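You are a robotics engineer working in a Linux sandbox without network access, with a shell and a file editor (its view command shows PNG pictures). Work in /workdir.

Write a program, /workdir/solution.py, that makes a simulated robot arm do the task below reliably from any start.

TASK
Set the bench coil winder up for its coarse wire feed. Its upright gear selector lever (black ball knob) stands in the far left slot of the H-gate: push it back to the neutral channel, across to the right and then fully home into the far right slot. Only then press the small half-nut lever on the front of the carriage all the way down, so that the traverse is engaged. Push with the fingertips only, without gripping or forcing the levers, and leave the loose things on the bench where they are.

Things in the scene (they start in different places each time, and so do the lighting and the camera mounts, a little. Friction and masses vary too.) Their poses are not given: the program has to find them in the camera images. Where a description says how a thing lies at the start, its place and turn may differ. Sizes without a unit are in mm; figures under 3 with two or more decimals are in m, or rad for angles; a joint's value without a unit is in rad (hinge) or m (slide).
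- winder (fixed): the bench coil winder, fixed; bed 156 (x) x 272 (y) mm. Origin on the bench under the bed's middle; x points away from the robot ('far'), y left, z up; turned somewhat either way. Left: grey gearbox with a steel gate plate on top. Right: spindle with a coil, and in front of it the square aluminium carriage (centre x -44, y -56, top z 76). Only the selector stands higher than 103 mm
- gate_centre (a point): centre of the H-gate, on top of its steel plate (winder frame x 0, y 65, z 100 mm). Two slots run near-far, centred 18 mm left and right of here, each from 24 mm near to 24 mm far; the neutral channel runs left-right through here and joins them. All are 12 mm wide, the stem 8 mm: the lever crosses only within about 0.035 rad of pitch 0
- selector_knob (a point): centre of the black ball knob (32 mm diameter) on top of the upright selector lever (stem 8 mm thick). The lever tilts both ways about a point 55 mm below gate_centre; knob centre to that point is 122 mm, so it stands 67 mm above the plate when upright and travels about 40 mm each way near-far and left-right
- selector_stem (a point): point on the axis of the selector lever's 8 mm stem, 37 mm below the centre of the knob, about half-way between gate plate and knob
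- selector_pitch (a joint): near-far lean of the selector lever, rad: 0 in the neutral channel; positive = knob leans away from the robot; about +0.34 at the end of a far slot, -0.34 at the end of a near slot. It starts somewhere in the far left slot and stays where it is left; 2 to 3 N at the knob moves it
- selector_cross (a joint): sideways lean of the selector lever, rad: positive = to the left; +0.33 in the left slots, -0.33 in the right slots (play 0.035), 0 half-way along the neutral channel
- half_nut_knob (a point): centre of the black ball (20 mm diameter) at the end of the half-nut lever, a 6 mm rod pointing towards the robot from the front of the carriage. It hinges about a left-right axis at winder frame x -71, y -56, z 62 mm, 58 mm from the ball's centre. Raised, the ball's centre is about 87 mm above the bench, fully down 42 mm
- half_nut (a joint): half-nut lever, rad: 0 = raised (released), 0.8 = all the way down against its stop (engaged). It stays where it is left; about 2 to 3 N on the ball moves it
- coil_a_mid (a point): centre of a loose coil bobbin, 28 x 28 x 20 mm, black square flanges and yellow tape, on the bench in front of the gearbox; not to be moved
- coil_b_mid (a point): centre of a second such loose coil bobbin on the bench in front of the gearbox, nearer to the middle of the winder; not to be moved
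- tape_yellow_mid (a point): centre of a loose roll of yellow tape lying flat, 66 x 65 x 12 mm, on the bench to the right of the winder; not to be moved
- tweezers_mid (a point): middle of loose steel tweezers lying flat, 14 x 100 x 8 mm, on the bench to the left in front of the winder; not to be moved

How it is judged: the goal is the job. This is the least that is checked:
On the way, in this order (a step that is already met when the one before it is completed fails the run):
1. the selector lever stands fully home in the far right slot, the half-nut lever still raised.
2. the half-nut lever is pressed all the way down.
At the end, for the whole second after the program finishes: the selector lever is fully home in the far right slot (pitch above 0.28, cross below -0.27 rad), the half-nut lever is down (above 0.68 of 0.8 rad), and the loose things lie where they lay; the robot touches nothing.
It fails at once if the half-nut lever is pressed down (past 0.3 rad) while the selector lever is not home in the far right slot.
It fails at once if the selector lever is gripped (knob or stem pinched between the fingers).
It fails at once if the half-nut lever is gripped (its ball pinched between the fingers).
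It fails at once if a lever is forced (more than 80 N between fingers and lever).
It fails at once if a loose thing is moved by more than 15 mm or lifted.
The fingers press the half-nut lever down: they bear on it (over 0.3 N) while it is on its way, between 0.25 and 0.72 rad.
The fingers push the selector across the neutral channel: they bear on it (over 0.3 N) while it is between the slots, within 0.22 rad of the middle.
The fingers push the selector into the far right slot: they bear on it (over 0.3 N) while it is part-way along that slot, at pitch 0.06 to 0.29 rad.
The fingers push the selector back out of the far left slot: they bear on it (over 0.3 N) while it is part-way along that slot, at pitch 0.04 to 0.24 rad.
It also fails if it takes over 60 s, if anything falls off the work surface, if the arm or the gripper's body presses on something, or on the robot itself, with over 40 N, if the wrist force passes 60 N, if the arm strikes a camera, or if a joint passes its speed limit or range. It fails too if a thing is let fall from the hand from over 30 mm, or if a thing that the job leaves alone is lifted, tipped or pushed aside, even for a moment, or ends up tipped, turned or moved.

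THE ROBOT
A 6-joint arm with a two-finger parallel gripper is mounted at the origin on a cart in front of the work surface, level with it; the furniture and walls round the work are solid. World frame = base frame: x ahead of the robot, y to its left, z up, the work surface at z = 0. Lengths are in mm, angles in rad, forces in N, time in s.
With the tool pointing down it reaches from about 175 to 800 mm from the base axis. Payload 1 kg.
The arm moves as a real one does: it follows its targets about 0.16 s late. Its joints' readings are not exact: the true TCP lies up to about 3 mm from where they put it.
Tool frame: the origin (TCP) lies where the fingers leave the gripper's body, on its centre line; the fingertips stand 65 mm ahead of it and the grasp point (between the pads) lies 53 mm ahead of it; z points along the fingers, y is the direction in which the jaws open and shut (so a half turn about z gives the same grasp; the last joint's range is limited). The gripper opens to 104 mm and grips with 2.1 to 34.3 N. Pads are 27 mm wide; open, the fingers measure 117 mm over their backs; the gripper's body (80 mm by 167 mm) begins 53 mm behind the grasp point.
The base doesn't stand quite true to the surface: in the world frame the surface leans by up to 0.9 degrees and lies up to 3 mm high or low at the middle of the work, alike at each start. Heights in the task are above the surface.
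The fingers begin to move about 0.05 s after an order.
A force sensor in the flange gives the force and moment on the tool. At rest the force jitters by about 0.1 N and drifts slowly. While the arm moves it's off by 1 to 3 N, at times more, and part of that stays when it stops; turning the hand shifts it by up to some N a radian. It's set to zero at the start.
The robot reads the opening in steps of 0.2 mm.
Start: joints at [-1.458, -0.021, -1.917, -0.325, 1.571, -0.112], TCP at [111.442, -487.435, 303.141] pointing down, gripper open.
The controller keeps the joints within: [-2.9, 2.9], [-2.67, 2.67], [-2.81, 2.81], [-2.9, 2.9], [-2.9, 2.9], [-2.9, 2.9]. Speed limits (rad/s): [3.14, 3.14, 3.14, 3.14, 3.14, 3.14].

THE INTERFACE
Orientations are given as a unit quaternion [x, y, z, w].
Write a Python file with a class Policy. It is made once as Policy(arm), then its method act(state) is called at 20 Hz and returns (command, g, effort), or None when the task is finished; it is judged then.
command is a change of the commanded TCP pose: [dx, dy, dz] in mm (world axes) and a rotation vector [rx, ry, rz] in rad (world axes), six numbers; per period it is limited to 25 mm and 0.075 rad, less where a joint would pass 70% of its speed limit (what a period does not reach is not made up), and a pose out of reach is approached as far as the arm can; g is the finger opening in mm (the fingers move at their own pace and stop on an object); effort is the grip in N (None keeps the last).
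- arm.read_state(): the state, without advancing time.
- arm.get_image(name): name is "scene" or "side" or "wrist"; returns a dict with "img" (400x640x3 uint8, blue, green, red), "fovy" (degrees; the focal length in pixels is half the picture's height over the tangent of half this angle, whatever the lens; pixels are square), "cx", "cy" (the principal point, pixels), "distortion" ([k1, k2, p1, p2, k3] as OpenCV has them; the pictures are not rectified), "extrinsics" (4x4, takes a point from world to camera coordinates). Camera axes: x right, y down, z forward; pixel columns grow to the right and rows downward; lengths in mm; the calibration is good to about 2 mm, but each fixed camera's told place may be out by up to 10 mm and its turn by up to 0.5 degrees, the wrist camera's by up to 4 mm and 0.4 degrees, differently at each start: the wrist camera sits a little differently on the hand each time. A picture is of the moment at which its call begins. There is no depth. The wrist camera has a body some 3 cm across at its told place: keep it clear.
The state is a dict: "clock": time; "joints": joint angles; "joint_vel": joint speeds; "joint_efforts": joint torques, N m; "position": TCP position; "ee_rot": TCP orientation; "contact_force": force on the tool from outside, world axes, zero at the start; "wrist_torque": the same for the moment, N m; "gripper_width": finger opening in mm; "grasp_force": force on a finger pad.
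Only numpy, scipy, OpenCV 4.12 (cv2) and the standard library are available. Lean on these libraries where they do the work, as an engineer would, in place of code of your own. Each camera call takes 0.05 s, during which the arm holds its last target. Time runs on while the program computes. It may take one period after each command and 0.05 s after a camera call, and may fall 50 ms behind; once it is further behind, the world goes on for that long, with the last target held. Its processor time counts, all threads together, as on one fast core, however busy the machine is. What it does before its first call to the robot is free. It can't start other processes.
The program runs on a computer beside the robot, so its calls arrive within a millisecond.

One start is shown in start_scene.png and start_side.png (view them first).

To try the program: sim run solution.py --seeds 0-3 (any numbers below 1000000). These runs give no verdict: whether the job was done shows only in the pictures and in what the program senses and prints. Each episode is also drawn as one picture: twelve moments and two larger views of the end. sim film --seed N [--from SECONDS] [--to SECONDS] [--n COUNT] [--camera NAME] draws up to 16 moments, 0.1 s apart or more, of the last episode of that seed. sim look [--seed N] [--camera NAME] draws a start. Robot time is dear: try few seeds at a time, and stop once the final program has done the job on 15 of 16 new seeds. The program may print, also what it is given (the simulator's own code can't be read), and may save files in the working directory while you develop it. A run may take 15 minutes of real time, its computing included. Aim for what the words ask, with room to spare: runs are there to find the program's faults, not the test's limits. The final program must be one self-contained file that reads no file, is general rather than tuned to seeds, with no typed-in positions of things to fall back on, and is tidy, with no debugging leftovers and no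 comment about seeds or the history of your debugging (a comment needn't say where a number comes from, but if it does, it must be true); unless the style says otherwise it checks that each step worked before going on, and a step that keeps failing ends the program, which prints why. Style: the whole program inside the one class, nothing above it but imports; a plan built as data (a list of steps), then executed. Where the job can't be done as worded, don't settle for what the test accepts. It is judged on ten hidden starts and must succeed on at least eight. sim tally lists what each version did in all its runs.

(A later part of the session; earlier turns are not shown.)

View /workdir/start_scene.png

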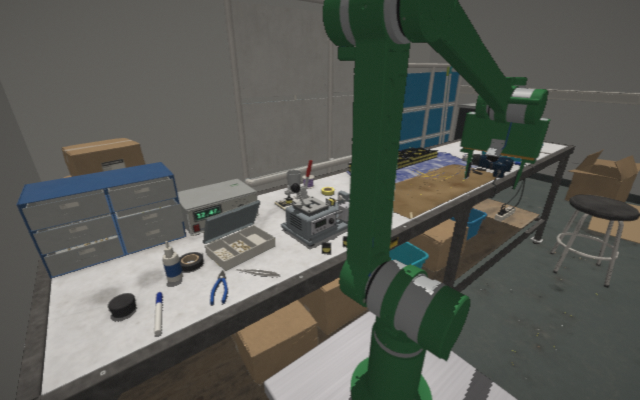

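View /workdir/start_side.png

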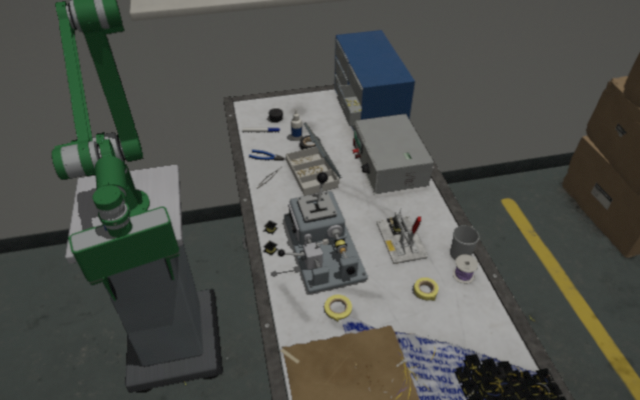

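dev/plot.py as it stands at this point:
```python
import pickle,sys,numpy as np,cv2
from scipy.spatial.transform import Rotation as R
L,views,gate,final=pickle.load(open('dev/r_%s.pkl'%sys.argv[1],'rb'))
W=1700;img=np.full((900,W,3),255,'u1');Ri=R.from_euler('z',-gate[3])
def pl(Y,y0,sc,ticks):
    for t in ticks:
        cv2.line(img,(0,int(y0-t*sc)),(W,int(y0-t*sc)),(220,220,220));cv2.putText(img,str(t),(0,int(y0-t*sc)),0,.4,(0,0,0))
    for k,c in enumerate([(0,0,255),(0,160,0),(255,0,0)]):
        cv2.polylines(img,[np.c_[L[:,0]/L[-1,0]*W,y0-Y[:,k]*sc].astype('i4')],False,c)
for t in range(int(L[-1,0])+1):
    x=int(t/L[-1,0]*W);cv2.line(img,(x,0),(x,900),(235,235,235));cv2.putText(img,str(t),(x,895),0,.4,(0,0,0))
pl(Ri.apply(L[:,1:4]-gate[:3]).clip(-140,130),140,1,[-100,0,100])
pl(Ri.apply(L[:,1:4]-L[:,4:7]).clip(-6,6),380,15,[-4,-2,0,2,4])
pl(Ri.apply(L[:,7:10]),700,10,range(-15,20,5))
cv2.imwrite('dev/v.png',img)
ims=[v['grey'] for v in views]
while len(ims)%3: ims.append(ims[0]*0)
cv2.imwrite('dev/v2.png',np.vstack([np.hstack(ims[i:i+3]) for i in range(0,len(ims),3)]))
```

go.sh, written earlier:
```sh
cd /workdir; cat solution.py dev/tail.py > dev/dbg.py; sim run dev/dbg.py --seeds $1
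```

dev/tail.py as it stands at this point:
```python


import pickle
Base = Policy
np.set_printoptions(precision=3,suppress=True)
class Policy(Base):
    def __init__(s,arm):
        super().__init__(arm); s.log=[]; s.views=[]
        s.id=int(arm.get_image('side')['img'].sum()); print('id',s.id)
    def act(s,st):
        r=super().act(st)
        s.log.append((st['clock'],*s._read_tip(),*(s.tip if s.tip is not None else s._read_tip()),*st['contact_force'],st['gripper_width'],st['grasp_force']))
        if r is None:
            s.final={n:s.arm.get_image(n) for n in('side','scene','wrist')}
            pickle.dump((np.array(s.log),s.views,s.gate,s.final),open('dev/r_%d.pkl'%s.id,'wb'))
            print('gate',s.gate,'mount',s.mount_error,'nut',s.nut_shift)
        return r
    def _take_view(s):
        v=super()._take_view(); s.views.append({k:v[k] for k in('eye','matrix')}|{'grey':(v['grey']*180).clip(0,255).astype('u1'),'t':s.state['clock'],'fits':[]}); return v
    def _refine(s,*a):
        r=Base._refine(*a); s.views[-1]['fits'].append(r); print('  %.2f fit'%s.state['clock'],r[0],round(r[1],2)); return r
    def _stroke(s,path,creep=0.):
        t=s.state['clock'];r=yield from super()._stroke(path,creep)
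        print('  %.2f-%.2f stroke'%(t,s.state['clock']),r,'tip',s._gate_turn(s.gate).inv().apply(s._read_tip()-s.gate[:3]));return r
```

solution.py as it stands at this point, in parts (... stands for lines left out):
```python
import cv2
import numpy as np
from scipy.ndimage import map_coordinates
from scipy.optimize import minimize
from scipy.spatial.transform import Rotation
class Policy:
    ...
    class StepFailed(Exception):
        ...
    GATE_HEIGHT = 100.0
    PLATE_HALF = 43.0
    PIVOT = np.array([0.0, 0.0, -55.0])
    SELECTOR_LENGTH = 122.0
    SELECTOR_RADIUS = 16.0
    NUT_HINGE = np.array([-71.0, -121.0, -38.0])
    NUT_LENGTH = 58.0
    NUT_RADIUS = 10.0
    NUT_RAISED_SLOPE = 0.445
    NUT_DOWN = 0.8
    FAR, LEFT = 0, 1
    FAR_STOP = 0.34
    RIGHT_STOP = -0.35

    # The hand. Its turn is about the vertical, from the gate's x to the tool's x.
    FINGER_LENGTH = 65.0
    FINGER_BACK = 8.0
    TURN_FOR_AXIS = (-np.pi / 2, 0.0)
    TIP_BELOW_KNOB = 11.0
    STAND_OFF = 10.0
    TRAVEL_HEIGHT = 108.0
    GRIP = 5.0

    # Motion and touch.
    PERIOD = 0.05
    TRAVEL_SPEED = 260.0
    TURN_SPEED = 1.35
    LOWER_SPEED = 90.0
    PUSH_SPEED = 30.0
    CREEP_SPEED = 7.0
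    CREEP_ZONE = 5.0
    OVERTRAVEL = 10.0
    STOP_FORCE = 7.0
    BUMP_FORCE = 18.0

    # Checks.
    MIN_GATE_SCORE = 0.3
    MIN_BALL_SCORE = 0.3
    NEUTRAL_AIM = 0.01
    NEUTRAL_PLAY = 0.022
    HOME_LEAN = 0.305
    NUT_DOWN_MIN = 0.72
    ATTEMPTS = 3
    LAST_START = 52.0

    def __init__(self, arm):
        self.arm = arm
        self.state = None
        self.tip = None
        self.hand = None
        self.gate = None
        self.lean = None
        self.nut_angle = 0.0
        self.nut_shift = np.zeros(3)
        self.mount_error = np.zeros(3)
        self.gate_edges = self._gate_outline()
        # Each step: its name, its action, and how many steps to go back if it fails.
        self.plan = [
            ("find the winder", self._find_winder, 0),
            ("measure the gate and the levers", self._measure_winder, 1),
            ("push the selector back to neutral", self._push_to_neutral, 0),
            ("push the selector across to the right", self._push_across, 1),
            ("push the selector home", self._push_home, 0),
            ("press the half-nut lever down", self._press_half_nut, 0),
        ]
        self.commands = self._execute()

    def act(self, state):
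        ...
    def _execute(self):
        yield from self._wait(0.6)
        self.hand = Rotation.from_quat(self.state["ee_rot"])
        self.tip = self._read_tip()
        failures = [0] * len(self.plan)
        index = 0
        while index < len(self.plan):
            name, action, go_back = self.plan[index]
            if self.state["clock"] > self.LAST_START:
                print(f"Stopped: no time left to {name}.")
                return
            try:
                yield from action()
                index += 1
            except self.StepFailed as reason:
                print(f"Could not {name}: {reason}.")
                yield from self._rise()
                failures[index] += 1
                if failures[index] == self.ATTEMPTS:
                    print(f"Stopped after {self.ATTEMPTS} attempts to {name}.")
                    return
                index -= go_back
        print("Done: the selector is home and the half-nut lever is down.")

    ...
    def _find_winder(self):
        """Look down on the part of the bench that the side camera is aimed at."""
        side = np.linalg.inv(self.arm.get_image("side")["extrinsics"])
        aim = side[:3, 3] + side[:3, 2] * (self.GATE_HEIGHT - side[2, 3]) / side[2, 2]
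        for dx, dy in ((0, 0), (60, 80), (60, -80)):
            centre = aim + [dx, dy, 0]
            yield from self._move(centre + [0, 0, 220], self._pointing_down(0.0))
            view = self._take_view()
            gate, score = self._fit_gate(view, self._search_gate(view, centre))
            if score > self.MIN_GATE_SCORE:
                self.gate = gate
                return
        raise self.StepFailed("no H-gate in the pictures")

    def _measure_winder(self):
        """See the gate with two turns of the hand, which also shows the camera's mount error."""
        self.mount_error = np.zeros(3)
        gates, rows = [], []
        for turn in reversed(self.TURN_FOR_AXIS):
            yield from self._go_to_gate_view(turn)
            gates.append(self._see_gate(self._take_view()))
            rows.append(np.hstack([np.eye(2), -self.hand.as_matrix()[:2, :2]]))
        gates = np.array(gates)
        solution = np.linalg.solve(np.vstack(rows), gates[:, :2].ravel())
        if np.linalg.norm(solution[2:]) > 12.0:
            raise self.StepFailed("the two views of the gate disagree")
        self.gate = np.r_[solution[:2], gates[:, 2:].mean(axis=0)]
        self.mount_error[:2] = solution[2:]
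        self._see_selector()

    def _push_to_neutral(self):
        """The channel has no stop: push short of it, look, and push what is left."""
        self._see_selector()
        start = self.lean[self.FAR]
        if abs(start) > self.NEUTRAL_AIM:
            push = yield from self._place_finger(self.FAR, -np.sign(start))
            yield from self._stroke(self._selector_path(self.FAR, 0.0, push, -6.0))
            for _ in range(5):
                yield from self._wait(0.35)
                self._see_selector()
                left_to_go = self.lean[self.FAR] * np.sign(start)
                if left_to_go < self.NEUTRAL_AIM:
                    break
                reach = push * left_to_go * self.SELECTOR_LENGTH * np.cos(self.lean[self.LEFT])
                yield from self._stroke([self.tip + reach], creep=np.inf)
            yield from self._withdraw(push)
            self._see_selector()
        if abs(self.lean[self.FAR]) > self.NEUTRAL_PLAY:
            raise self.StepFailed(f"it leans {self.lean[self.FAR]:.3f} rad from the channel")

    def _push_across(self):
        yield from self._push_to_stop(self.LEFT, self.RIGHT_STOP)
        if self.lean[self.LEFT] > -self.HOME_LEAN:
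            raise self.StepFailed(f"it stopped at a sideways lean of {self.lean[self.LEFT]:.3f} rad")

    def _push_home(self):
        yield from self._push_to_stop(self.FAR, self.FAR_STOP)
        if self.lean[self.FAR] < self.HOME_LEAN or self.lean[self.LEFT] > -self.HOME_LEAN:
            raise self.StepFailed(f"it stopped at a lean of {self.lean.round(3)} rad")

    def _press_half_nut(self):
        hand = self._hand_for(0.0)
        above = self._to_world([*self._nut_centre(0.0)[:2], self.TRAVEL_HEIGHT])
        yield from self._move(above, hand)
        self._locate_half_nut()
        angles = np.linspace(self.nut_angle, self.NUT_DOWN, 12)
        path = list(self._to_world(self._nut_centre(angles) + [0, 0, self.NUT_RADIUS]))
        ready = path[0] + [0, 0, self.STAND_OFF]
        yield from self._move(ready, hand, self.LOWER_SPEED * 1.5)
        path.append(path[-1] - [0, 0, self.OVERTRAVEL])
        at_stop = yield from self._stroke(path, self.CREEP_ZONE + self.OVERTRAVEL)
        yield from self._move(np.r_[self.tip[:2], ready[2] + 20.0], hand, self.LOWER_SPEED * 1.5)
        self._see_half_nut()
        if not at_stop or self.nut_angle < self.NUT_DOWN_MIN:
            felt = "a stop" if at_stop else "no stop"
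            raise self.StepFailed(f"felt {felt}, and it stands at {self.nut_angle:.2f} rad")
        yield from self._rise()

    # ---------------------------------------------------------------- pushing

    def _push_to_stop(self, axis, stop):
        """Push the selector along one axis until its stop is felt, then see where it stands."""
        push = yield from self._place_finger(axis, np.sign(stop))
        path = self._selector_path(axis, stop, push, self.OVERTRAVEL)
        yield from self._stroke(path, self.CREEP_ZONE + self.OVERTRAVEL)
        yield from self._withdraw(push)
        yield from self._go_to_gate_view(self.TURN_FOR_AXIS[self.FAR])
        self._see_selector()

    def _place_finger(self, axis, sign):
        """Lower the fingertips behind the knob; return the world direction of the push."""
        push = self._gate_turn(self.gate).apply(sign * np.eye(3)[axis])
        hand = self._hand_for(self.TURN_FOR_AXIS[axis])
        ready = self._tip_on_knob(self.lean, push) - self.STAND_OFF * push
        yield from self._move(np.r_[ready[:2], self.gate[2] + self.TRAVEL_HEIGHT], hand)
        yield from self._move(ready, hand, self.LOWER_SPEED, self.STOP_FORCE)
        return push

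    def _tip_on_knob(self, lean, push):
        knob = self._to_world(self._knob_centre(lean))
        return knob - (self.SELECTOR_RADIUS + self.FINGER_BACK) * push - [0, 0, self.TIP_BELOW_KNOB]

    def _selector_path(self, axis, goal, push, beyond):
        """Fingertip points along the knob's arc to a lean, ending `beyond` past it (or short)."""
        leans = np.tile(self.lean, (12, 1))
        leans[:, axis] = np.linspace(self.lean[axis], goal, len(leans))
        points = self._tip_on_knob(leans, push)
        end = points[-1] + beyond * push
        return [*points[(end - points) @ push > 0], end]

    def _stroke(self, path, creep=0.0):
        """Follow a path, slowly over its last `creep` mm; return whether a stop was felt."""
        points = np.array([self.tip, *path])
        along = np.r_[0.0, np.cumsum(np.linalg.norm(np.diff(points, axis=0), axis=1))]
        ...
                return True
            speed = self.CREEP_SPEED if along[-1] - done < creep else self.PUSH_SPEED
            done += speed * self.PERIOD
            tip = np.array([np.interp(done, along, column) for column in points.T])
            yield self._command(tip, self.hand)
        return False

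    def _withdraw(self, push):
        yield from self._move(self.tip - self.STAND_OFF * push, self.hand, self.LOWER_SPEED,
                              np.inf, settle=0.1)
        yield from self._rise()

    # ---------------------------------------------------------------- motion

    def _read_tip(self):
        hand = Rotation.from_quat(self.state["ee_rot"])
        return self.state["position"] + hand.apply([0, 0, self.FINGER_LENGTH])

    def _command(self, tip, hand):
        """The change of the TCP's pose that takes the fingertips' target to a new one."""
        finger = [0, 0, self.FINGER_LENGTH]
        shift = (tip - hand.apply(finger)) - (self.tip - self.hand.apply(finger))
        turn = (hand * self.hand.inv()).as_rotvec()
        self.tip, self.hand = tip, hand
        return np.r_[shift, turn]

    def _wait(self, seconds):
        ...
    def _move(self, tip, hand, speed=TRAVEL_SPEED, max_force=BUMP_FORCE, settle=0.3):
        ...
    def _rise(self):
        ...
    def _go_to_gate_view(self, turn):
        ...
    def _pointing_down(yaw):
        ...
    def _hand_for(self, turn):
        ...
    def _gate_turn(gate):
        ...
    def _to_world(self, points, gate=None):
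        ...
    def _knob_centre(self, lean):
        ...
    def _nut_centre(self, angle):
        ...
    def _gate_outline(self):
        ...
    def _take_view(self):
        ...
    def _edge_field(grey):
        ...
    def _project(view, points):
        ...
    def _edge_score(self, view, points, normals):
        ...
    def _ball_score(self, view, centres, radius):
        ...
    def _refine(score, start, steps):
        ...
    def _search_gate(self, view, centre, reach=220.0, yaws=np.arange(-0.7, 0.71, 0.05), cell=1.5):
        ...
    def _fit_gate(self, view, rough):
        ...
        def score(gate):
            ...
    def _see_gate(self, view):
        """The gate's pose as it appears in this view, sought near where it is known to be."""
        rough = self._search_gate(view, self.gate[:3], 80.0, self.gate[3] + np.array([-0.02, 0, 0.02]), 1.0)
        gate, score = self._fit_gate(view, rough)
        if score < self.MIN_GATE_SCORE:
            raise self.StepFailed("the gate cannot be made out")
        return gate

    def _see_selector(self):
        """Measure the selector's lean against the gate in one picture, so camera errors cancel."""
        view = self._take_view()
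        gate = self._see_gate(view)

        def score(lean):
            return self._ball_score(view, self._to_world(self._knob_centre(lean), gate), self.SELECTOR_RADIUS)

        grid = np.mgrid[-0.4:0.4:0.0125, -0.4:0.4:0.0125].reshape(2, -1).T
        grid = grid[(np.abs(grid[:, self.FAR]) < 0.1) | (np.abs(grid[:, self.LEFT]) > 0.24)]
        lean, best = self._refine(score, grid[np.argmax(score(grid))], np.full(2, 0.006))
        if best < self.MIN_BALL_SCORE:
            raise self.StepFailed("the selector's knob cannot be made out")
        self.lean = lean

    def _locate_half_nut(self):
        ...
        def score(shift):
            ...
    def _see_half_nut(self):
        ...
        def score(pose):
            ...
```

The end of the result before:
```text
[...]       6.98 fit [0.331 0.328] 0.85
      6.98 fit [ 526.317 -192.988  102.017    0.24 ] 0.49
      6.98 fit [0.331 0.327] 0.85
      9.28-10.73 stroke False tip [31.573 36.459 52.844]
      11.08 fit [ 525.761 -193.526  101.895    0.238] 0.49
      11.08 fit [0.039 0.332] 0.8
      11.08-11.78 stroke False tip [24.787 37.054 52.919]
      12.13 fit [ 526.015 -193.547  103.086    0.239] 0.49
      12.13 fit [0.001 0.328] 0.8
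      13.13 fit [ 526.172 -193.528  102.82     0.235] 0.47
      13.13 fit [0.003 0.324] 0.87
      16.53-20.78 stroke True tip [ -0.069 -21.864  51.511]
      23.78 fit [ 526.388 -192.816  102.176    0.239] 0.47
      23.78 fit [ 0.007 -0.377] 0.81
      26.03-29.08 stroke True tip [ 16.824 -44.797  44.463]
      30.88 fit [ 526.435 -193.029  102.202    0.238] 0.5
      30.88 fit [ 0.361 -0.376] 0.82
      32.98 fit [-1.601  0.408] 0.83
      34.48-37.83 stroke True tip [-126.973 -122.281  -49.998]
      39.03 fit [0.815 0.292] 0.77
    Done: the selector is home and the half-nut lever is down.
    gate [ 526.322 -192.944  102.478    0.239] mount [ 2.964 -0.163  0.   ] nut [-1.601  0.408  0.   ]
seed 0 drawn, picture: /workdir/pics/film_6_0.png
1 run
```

```bash
cd /workdir; python3 dev/plot.py 61945847
```

View /workdir/dev/v.png

View /workdir/dev/v2.png

View /workdir/pics/film_6_0.png

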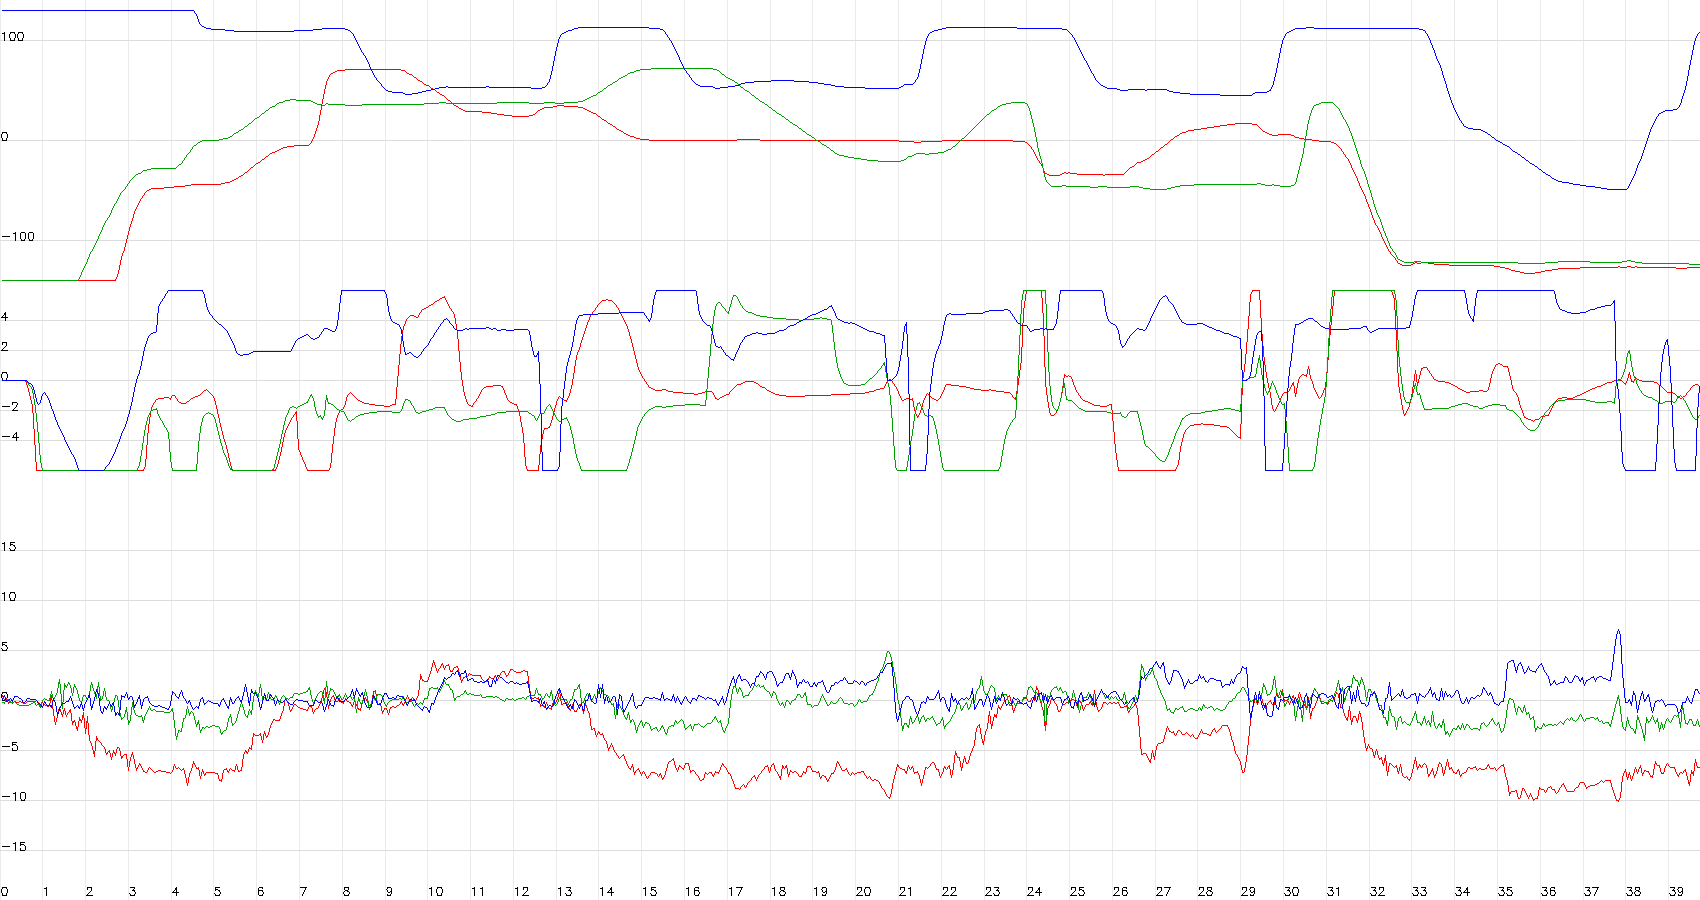

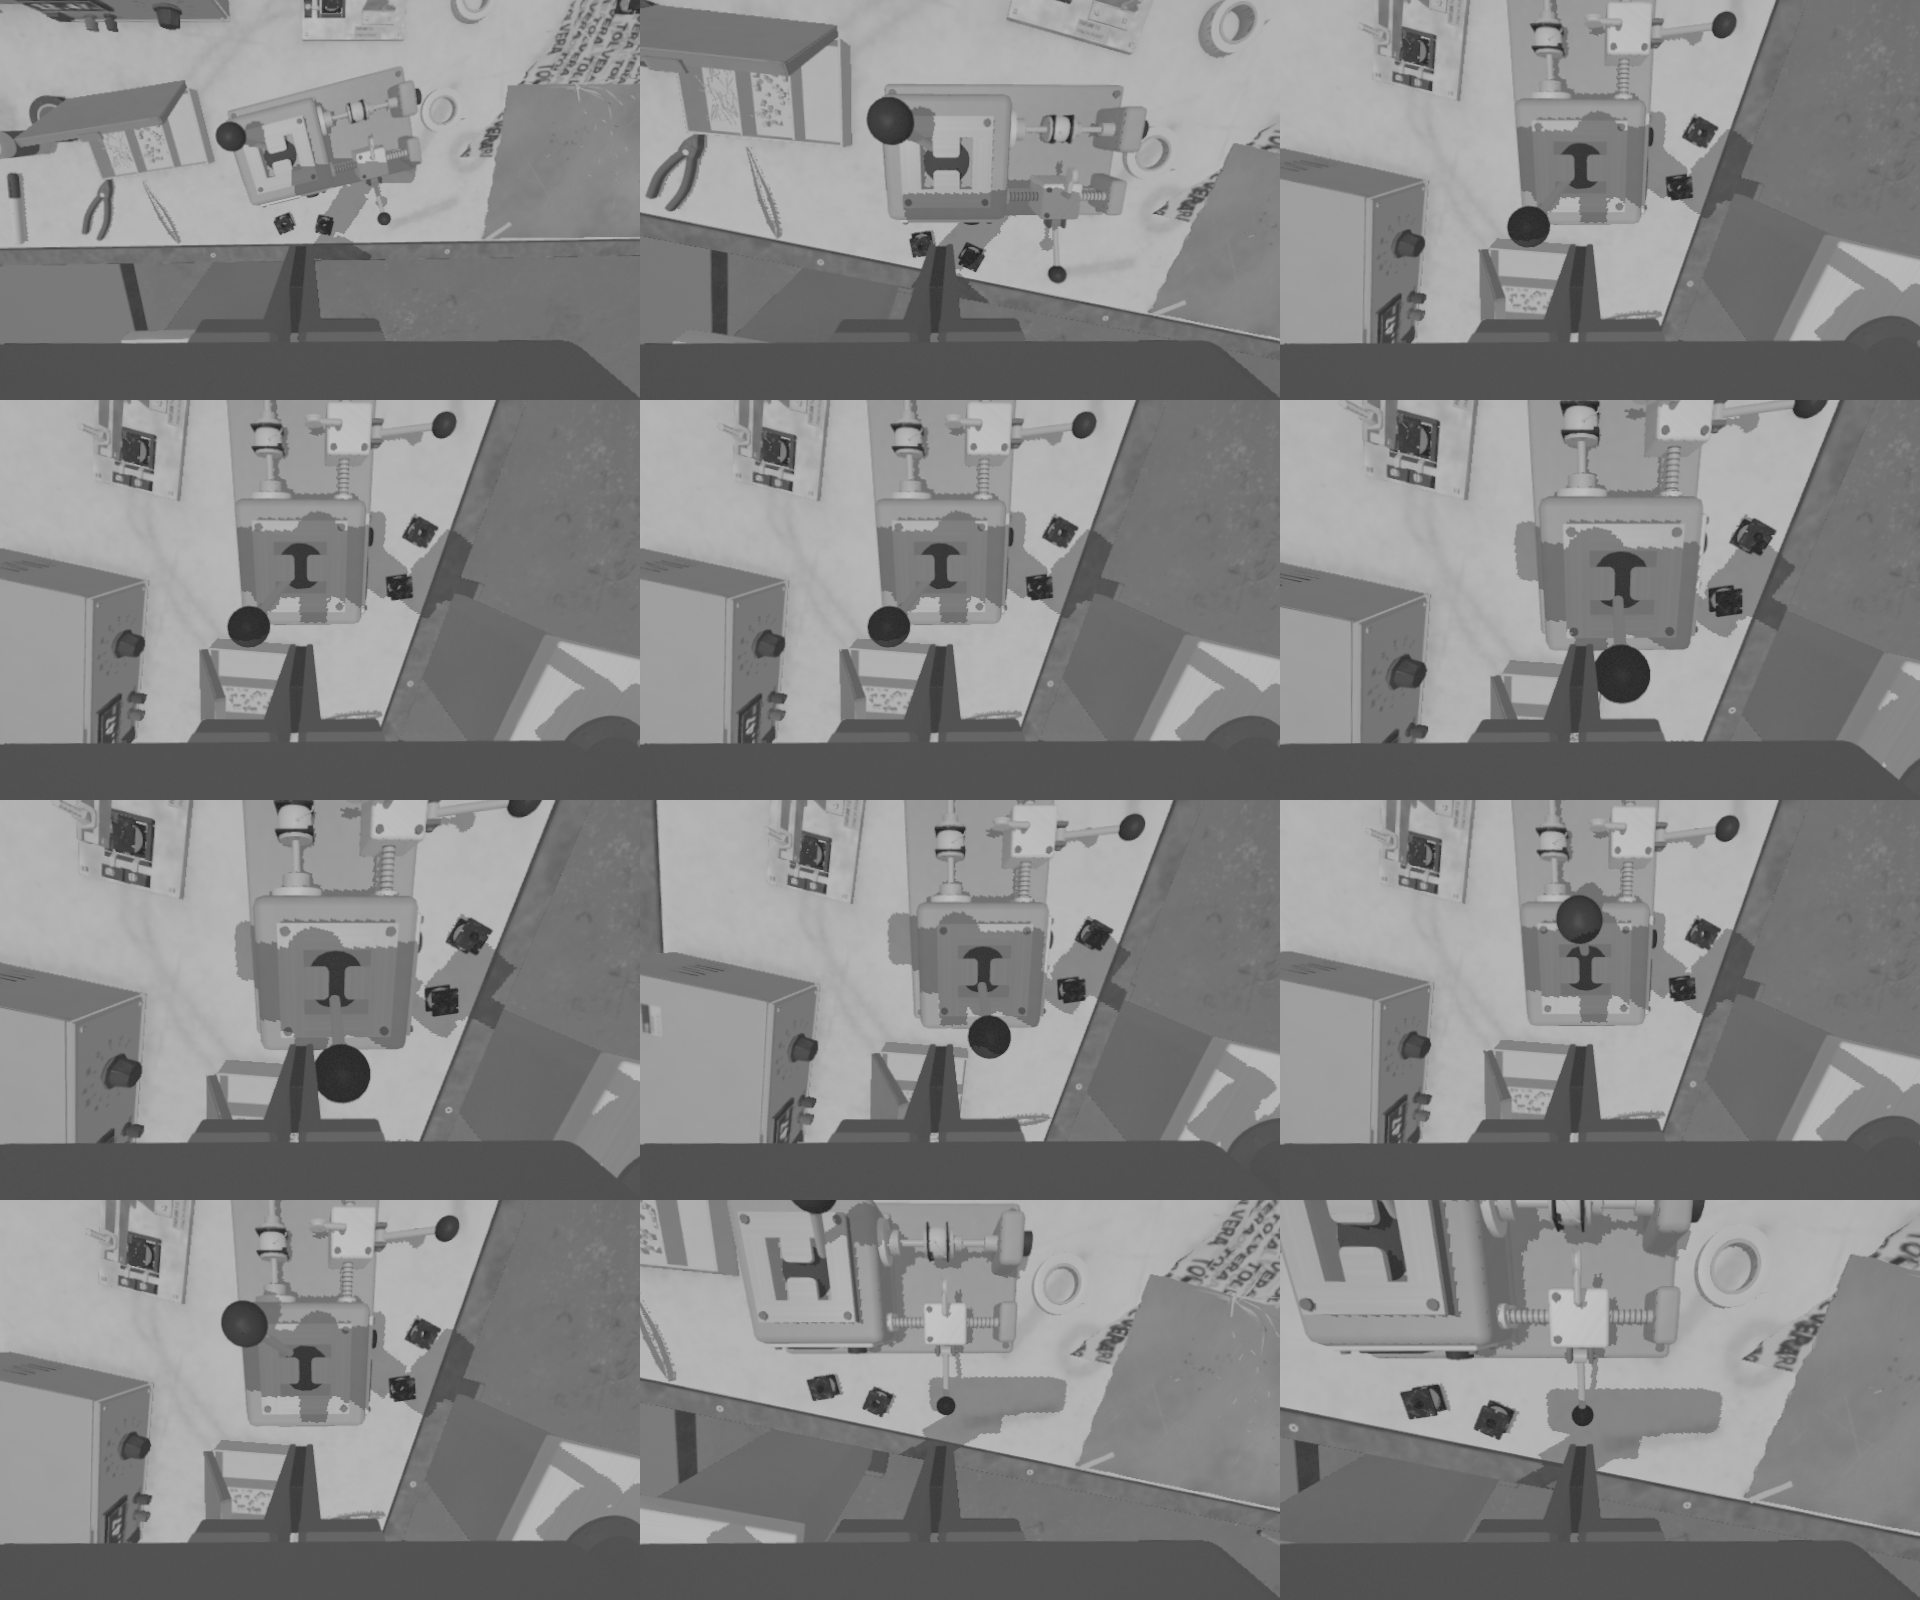

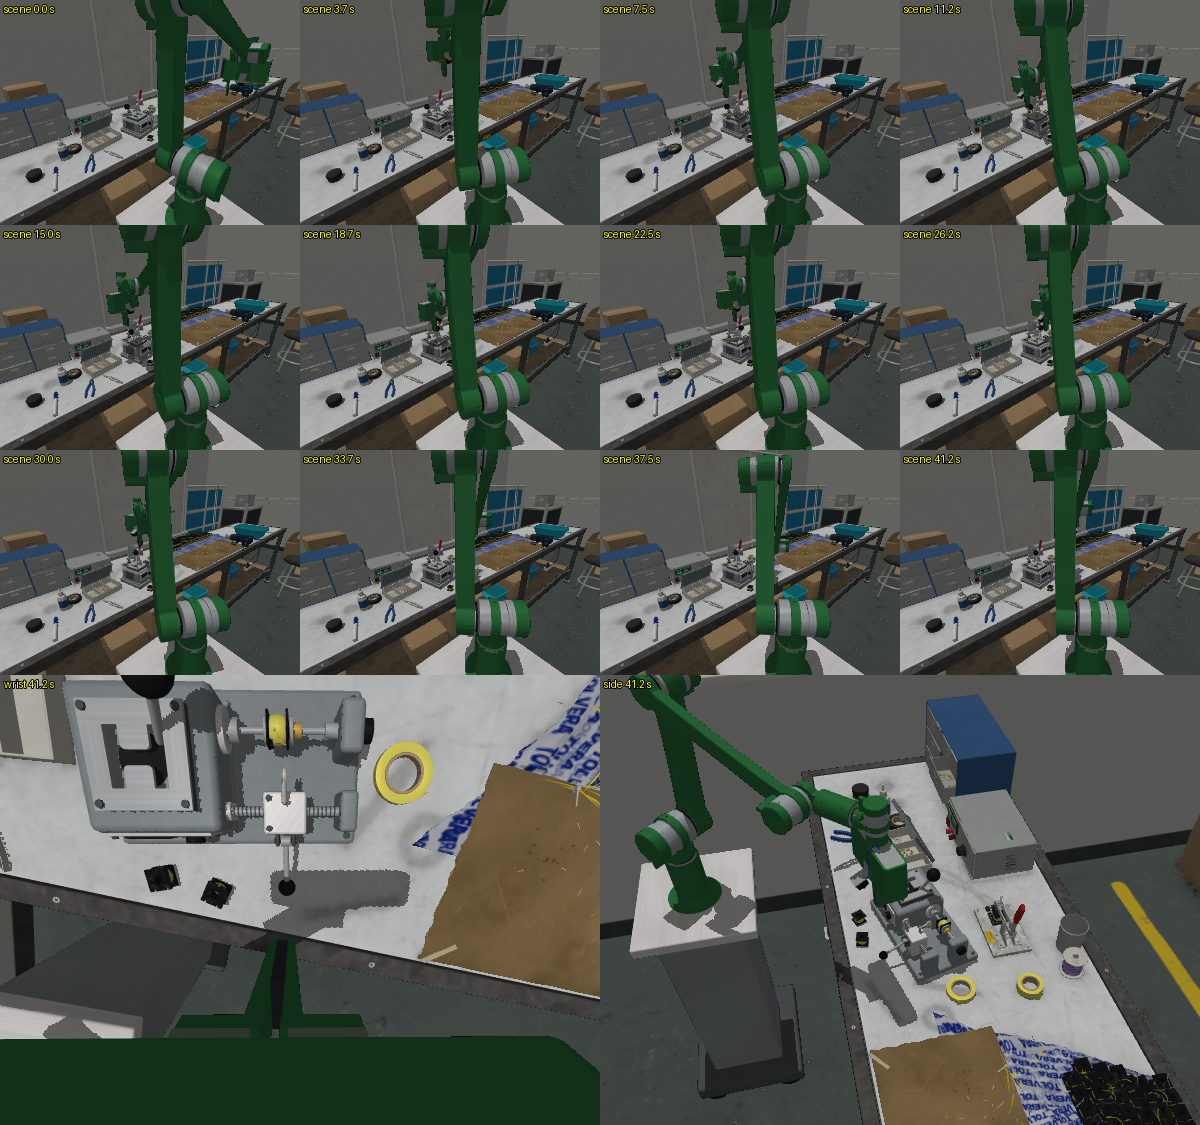

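```bash
cd /workdir; python3 - <<'E'
s=open('solution.py').read()
def rep(a,b):
    global s
    assert s.count(a)==1,a
    s=s.replace(a,b)
def between(a,b,new):
    global s
    i=s.index(a);j=s.index(b,i);s=s[:i]+new+s[j:]
rep("""    FAR_STOP = 0.34
    RIGHT_STOP = -0.35
""","""    FAR_STOP = 0.36
    RIGHT_STOP = -0.365
    RIGHT_OFF_WALL = -0.345
""")
rep("""    STOP_FORCE = 7.0
    BUMP_FORCE = 18.0
""","""    STOP_FORCE = 6.5
    JAM_FORCE = 14.0
    BUMP_FORCE = 20.0
""")
rep("""    HOME_LEAN = 0.305
""","""    ACROSS_LEAN = -0.32
    HOME_FAR_LEAN = 0.33
    HOME_SIDE_LEAN = -0.29
""")
rep("""        self.nut_angle = 0.0
""","")
rep('''("measure the gate and the levers", self._measure_winder, 1)''','''("measure the gate", self._measure_gate, 1)''')
rep('''            ("press the half''','''            ("find the half-nut lever", self._find_half_nut, 0),
            ("press the half''')
rep('''        yield from self._wait(0.6)
        self.hand = Rotation.from_quat(self.state["ee_rot"])
        self.tip = self._read_tip()
''','''        self._adopt_reading()
''')
rep('''                yield from self._rise()
                failures''','''                self.lean = None
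                yield from self._rise()
                failures''')
rep('''self._pointing_down(0.0))
''','''self._pointing_down(0.0), settle=0.5)
            self._adopt_reading()
''')
rep("def _measure_winder","def _measure_gate")
rep('''        self.mount_error[:2] = solution[2:]
        self._see_selector()
''','''        self.mount_error[:2] = solution[2:]
''')
between("    def _push_to_neutral","    def _tip_on_knob",'''    def _push_to_neutral(self):
        """The channel has no stop: push short of it, look, and push what is left."""
        if self.lean is None:
            yield from self._look_at_selector()
        if abs(self.lean[self.FAR]) > self.NEUTRAL_AIM:
            sign = -np.sign(self.lean[self.FAR])
            push = yield from self._place_finger(self.FAR, sign)
            path = self._selector_path([0.0, self.lean[self.LEFT]], push, -self.CREEP_ZONE)
            yield from self._stroke(path, push, creep=0.0)
            for _ in range(5):
                yield from self._wait(0.35)
                self._see_selector()
                to_go = -sign * self.lean[self.FAR]
                if to_go < self.NEUTRAL_AIM:
                    break
                reach = to_go * self.SELECTOR_LENGTH * np.cos(self.lean[self.LEFT])
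                yield from self._stroke([self.tip + reach * push], push, creep=np.inf)
            yield from self._withdraw(push)
            self._see_selector()
        if abs(self.lean[self.FAR]) > self.NEUTRAL_PLAY:
            raise self.StepFailed(f"it leans {self.lean[self.FAR]:.3f} rad from the channel")

    def _push_across(self):
        yield from self._push_to_stop(self.LEFT, [0.0, self.RIGHT_STOP])
        if self.lean[self.LEFT] > self.ACROSS_LEAN:
            raise self.StepFailed(f"it stopped at a lean of {self.lean.round(3)} rad")

    def _push_home(self):
        yield from self._push_to_stop(self.FAR, [self.FAR_STOP, self.RIGHT_OFF_WALL])
        if self.lean[self.FAR] < self.HOME_FAR_LEAN or self.lean[self.LEFT] > self.HOME_SIDE_LEAN:
            raise self.StepFailed(f"it stopped at a lean of {self.lean.round(3)} rad")

    def _find_half_nut(self):
        """From above the raised lever, correct its place by where its ball appears."""
        centre = self._nut_centre(0.0)
        yield from self._move(self._to_world([*centre[:2], self.TRAVEL_HEIGHT]), self._hand_for(0.0))
        grid = np.mgrid[-10:10.1:1.0, -10:10.1:1.0].reshape(2, -1).T
        self.nut_shift[:2] = self._fit_ball(
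            self._take_view(), lambda shift: self._to_world(centre + shift @ np.eye(2, 3)),
            self.NUT_RADIUS, grid, np.full(2, 0.5))

    def _press_half_nut(self):
        hand, down = self._hand_for(0.0), np.array([0.0, 0.0, -1.0])
        arc = self._to_world(self._nut_centre(np.linspace(0.0, self.NUT_DOWN, 12)))
        path = [*(arc - self.NUT_RADIUS * down)]
        ready = path[0] - self.STAND_OFF * down
        yield from self._move(ready, hand, self.LOWER_SPEED)
        at_stop = yield from self._stroke([*path, path[-1] + self.OVERTRAVEL * down], down)
        yield from self._move(np.r_[self.tip[:2], ready[2] + 20.0], hand, max_force=np.inf)
        angle = self._see_half_nut()
        if not at_stop or angle < self.NUT_DOWN_MIN:
            raise self.StepFailed(f"felt {'a' if at_stop else 'no'} stop, and it stands at {angle:.2f} rad")
        yield from self._rise()

    # ---------------------------------------------------------------- pushing

    def _push_to_stop(self, axis, goal):
        """Push the selector along one axis until its stop is felt, then see where it stands."""
        if self.lean is None:
            yield from self._look_at_selector()
        push = yield from self._place_finger(axis, np.sign(goal[axis]))
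        yield from self._stroke(self._selector_path(goal, push, self.OVERTRAVEL), push)
        yield from self._withdraw(push)
        yield from self._look_at_selector()

    def _look_at_selector(self):
        yield from self._go_to_gate_view(self.TURN_FOR_AXIS[self.FAR])
        self._see_selector()

    def _place_finger(self, axis, sign):
        """Lower the fingertips behind the knob; return the world direction of the push."""
        push = self._gate_turn(self.gate).apply(sign * np.eye(3)[axis])
        hand = self._hand_for(self.TURN_FOR_AXIS[axis])
        ready = self._tip_on_knob(self.lean, push) - self.STAND_OFF * push
        yield from self._move(np.r_[ready[:2], self.gate[2] + self.TRAVEL_HEIGHT], hand)
        yield from self._move(ready, hand, self.LOWER_SPEED, self.STOP_FORCE)
        return push

''')
between("    def _selector_path","    def _withdraw",'''    def _selector_path(self, goal, push, beyond):
        """Fingertip points along the knob's arc to a lean, ending `beyond` past it (or short)."""
        points = self._tip_on_knob(np.linspace(self.lean, goal, 12), push)
        end = points[-1] + beyond * push
        return [*points[(end - points) @ push > 0], end]

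    def _stroke(self, path, push, creep=CREEP_ZONE + OVERTRAVEL):
        """Follow a path, feeling for a stop over its last `creep` mm; return whether one was met."""
        points = np.array([self.tip, *path])
        along = np.r_[0.0, np.cumsum(np.linalg.norm(np.diff(points, axis=0), axis=1))]
        rest_force = self.state["contact_force"].copy()
        done = 0.0
        while done < along[-1]:
            creeping = along[-1] - done < creep
            force = self.state["contact_force"] - rest_force
            if np.linalg.norm(force) > self.JAM_FORCE or (creeping and -force @ push > self.STOP_FORCE):
                yield self._command(self._read_tip(), self.hand)
                return True
            done += (self.CREEP_SPEED if creeping else self.PUSH_SPEED) * self.PERIOD
            tip = np.array([np.interp(done, along, column) for column in points.T])
            yield self._command(tip, self.hand)
        return False

''')
rep('''    def _command(self''','''    def _adopt_reading(self):
        """Take the pose of the resting arm as the target that further commands change."""
        self.hand = Rotation.from_quat(self.state["ee_rot"])
        self.tip = self._read_tip()

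    def _command(self''')
i=s.index("    def _see_selector")
s=s[:i]+'''    def _fit_ball(self, view, centre_of, radius, grid, steps):
        """The pose, on the grid or near it, whose `centre_of(pose)` best explains a black ball."""
        def score(pose):
            return self._ball_score(view, centre_of(pose), radius)

        pose, best = self._refine(score, grid[np.argmax(score(grid))], steps)
        if best < self.MIN_BALL_SCORE:
            raise self.StepFailed("the lever's ball cannot be made out")
        return pose

    def _see_selector(self):
        """Measure the selector's lean against the gate in one picture, so camera errors cancel."""
        view = self._take_view()
        gate = self._see_gate(view)
        grid = np.mgrid[-0.4:0.4:0.0125, -0.4:0.4:0.0125].reshape(2, -1).T
        grid = grid[(np.abs(grid[:, self.FAR]) < 0.1) | (np.abs(grid[:, self.LEFT]) > 0.24)]
        self.lean = self._fit_ball(view, lambda lean: self._to_world(self._knob_centre(lean), gate),
                                   self.SELECTOR_RADIUS, grid, np.full(2, 0.006))

    def _see_half_nut(self):
        """The half-nut lever's angle, allowing for a small sideways error in its place."""
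        def centre_of(pose):
            return self._to_world(self._nut_centre(pose[..., 0]) + pose[..., 1:] * [0, 1, 0])

        grid = np.mgrid[-0.05:0.9:0.02, -3:3.1:1.0].reshape(2, -1).T
        return self._fit_ball(self._take_view(), centre_of, self.NUT_RADIUS, grid, np.array([0.01, 0.5]))[0]
'''
rep("LOWER_SPEED = 90.0","LOWER_SPEED = 110.0")
open('solution.py','w').write(s)
t=open('dev/tail.py').read()
t=t.replace("def _stroke(s,path,creep=0.):","def _stroke(s,*a,**k):").replace("_stroke(path,creep)","_stroke(*a,**k)")
open('dev/tail.py','w').write(t)
E
bash dev/go.sh 4,7,10,11 || true
```

```text
seed 4: ran (39.42 s, 0.12 s of it while the program computed)
  peaks (forces smoothed over 0.04 s; joint_speed as a share of its limit): {'wrist_N': 11.25, 'joint_speed': 0.52}
  printed:
    id 62192138
      3.40 fit [ 567.152 -208.88    98.622   -0.063] 0.49
      4.57 fit [ 567.77  -209.844   99.215   -0.063] 0.51
      6.67 fit [ 568.247 -209.973   98.864   -0.064] 0.5
      7.37 fit [ 568.053 -210.015   97.697   -0.063] 0.51
      7.37 fit [0.346 0.333] 0.81
      9.37-10.92 stroke False tip [31.989 39.623 49.107]
      11.27 fit [ 567.556 -210.537   99.175   -0.068] 0.53
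      11.27 fit [0.049 0.334] 0.73
      11.27-12.17 stroke False tip [24.141 40.021 49.29 ]
      12.52 fit [ 567.652 -210.479   99.175   -0.069] 0.53
      12.52 fit [-0.001  0.332] 0.73
      13.52 fit [ 567.567 -210.392   98.101   -0.064] 0.55
      13.52 fit [0.001 0.333] 0.8
      16.77-21.17 stroke True tip [  0.462 -21.448  47.594]
      24.17 fit [ 567.959 -210.133   98.888   -0.065] 0.48
      24.17 fit [-0.    -0.377] 0.81
      26.22-28.57 stroke True tip [ 16.582 -39.233  42.381]
      30.37 fit [ 567.952 -210.083   98.395   -0.071] 0.49
      30.37 fit [ 0.369 -0.379] 0.82
      32.47 fit [-2.568  1.2  ] 0.79
      34.22-36.52 stroke True tip [-129.187 -120.379  -46.669]
      37.27 fit [0.831 0.634] 0.77
    Done: the selector is home and the half-nut lever is down.
    gate [ 567.944 -210.147   99.039   -0.064] mount [0.193 0.291 0.   ] nut [-2.568  1.2    0.   ]
seed 7: ran (39.31 s, 0.11 s of it while the program computed)
  peaks (forces smoothed over 0.04 s; joint_speed as a share of its limit): {'wrist_N': 10.22, 'joint_speed': 0.52}
  printed:
    id 62876439
      3.35 fit [ 545.96  -177.235  101.849   -0.024] 0.54
      4.56 fit [ 546.787 -177.966  102.94    -0.023] 0.54
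      6.66 fit [ 549.725 -178.431  103.54    -0.025] 0.57
      7.36 fit [ 547.973 -179.688  103.944   -0.029] 0.57
      7.36 fit [0.178 0.309] 0.79
      9.21-10.11 stroke False tip [33.11  37.8   51.042]
      10.46 fit [ 547.668 -179.907  102.664   -0.024] 0.57
      10.46 fit [0.055 0.318] 0.81
      10.46-11.46 stroke False tip [23.421 37.157 50.215]
      11.81 fit [ 547.787 -180.053  103.305   -0.023] 0.58
      11.81 fit [-0.006  0.317] 0.8
      12.81 fit [ 547.38  -179.626  102.755   -0.021] 0.6
      12.81 fit [-0.002  0.311] 0.84
      16.01-20.36 stroke True tip [  0.489 -21.42   47.611]
      23.36 fit [ 547.993 -179.561  103.781   -0.025] 0.54
      23.36 fit [-0.002 -0.376] 0.85
      25.41-27.86 stroke True tip [ 17.213 -39.069  42.254]
      29.66 fit [ 547.867 -179.371  103.592   -0.022] 0.56
      29.66 fit [ 0.364 -0.379] 0.83
      31.76 fit [-1.644  0.096] 0.84
      33.51-36.41 stroke True tip [-126.822 -120.825  -50.589]
      37.16 fit [0.83 0.79] 0.76
    Done: the selector is home and the half-nut lever is down.
    gate [ 548.023 -179.667  103.24    -0.024] mount [1.276 1.672 0.   ] nut [-1.644  0.096  0.   ]
seed 10: ran (39.58 s, 0.13 s of it while the program computed)
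  peaks (forces smoothed over 0.04 s; joint_speed as a share of its limit): {'wrist_N': 10.91, 'joint_speed': 0.52}
  printed:
    id 64964526
      3.40 fit [ 560.631 -217.132   97.136   -0.195] 0.63
      4.63 fit [ 560.85  -216.871   99.161   -0.189] 0.56
      6.73 fit [ 567.021 -218.498  100.207   -0.193] 0.63
      7.43 fit [ 563.179 -220.909  100.27    -0.199] 0.63
      7.43 fit [0.318 0.319] 0.84
      9.43-10.83 stroke False tip [33.632 37.871 50.054]
      11.18 fit [ 562.714 -221.022  100.254   -0.191] 0.65
      11.18 fit [0.047 0.318] 0.81
      11.18-12.03 stroke False tip [24.411 38.312 49.804]
      12.38 fit [ 562.74  -220.934  100.237   -0.19 ] 0.65
      12.38 fit [-0.001  0.318] 0.81
      13.38 fit [ 562.633 -220.887   99.948   -0.19 ] 0.65
      13.38 fit [0.002 0.315] 0.85
      16.58-21.08 stroke True tip [  0.418 -21.351  47.648]
      24.08 fit [ 563.229 -220.63    99.573   -0.191] 0.58
      24.08 fit [ 0.006 -0.376] 0.84
      26.13-28.68 stroke True tip [ 17.389 -39.139  42.177]
      30.48 fit [ 563.25  -220.846  100.546   -0.191] 0.62
      30.48 fit [ 0.364 -0.375] 0.84
      32.58 fit [-1.457  0.409] 0.87
      34.33-36.68 stroke True tip [-127.99  -121.099  -47.272]
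      37.43 fit [0.816 0.453] 0.8
    Done: the selector is home and the half-nut lever is down.
    gate [ 563.122 -220.77    99.684   -0.191] mount [2.986 3.384 0.   ] nut [-1.457  0.409  0.   ]
seed 11: ran (39.22 s, 0.12 s of it while the program computed)
  peaks (forces smoothed over 0.04 s; joint_speed as a share of its limit): {'wrist_N': 12.73, 'joint_speed': 0.53}
  printed:
    id 64807454
      3.50 fit [ 511.148 -189.454   96.679   -0.255] 0.67
      4.72 fit [ 512.026 -187.713   99.123   -0.255] 0.69
      6.82 fit [ 515.771 -183.04   100.953   -0.255] 0.72
      7.52 fit [ 516.26  -187.284   99.98    -0.254] 0.72
      7.52 fit [0.199 0.347] 0.81
      9.37-10.32 stroke False tip [33.7   42.383 49.554]
      10.67 fit [ 516.067 -187.53   100.747   -0.256] 0.66
      10.67 fit [0.058 0.35 ] 0.82
      10.67-11.67 stroke False tip [23.365 41.502 48.67 ]
      12.02 fit [ 516.268 -187.328  100.509   -0.255] 0.67
      12.02 fit [-0.006  0.349] 0.82
      13.02 fit [ 515.74  -187.23   100.615   -0.256] 0.69
      13.02 fit [-0.004  0.346] 0.86
      16.27-20.77 stroke True tip [  0.201 -21.402  47.648]
      23.77 fit [ 516.197 -187.028   99.473   -0.254] 0.69
      23.77 fit [-0.001 -0.379] 0.84
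      25.82-28.27 stroke True tip [ 17.276 -39.014  42.229]
      30.07 fit [ 516.064 -187.246   99.932   -0.259] 0.71
      30.07 fit [ 0.374 -0.375] 0.85
      32.17 fit [-1.497 -0.06 ] 0.75
      33.92-36.32 stroke True tip [-127.622 -121.277  -47.501]
      37.07 fit [0.815 0.783] 0.72
    Done: the selector is home and the half-nut lever is down.
    gate [ 516.235 -187.249  100.038   -0.255] mount [ 3.956 -1.511  0.   ] nut [-1.497 -0.06   0.   ]
seed 4 drawn, picture: /workdir/pics/film_10_4.png
seed 7 drawn, picture: /workdir/pics/film_10_7.png
seed 10 drawn, picture: /workdir/pics/film_10_10.png
seed 11 drawn, picture: /workdir/pics/film_10_11.png
4 run
```

```bash
cd /workdir; python3 dev/plot.py 64807454; sim film --seed 11 --from 9 --to 38 --n 12 --camera side
cat > dev/neg.py <<'E'
import sys,glob,pickle,numpy as np
sys.path.insert(0,'.')
from solution import Policy
p=Policy(None);neg=[];pos=[];nb=[]
for f in glob.glob('dev/r_*.pkl'):
    L,views,gate,_=pickle.load(open(f,'rb'));v=views[0];v['grey']=v['grey'].astype('f4')/180;v['edges']=p._edge_field(v['grey']);p.gate=gate
    pos.append(p._fit_gate(v,p._search_gate(v,gate[:3]+[-50,-40,0]))[1])
    for d in([0,-150],[0,160],[0,-280],[130,0],[-130,0],[110,-130]):
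        neg.append(p._fit_gate(v,p._search_gate(v,gate[:3]+[*d,0],110))[1])
    g=np.mgrid[-10:10.1:1.,-10:10.1:1.,0:1].reshape(3,-1).T
    for d in([-120,-60,-13],[-120,0,-13],[-120,-170,-13],[0,-120,-13]):
        nb.append(p._ball_score(v,p._to_world(g+d),10).max())
print(np.round(pos,2),np.round(sorted(neg)[-5:],2),np.round(sorted(nb)[-6:],2))
E
python3 dev/neg.py
```

View /workdir/dev/v.png

```text
picture: /workdir/pics/part_0_11.png
[0.63 0.67 0.49 0.54 0.59] [0.21 0.23 0.23 0.25 0.25] [0.23 0.26 0.29 0.35 0.38 0.47]
```

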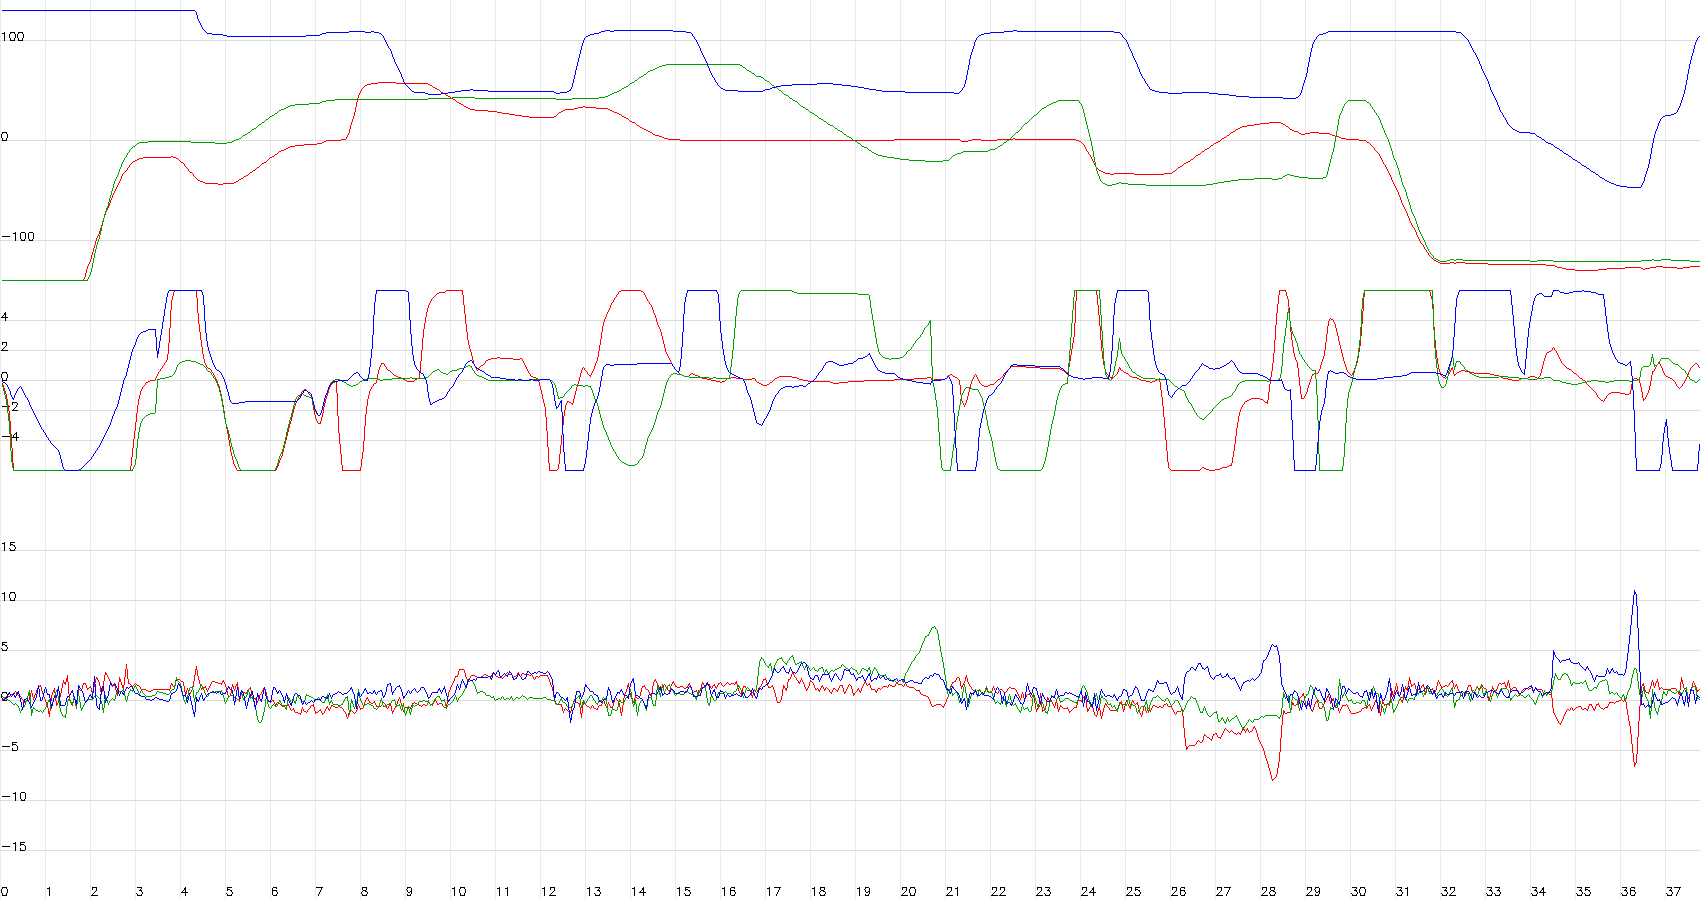

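View /workdir/pics/part_0_11.png

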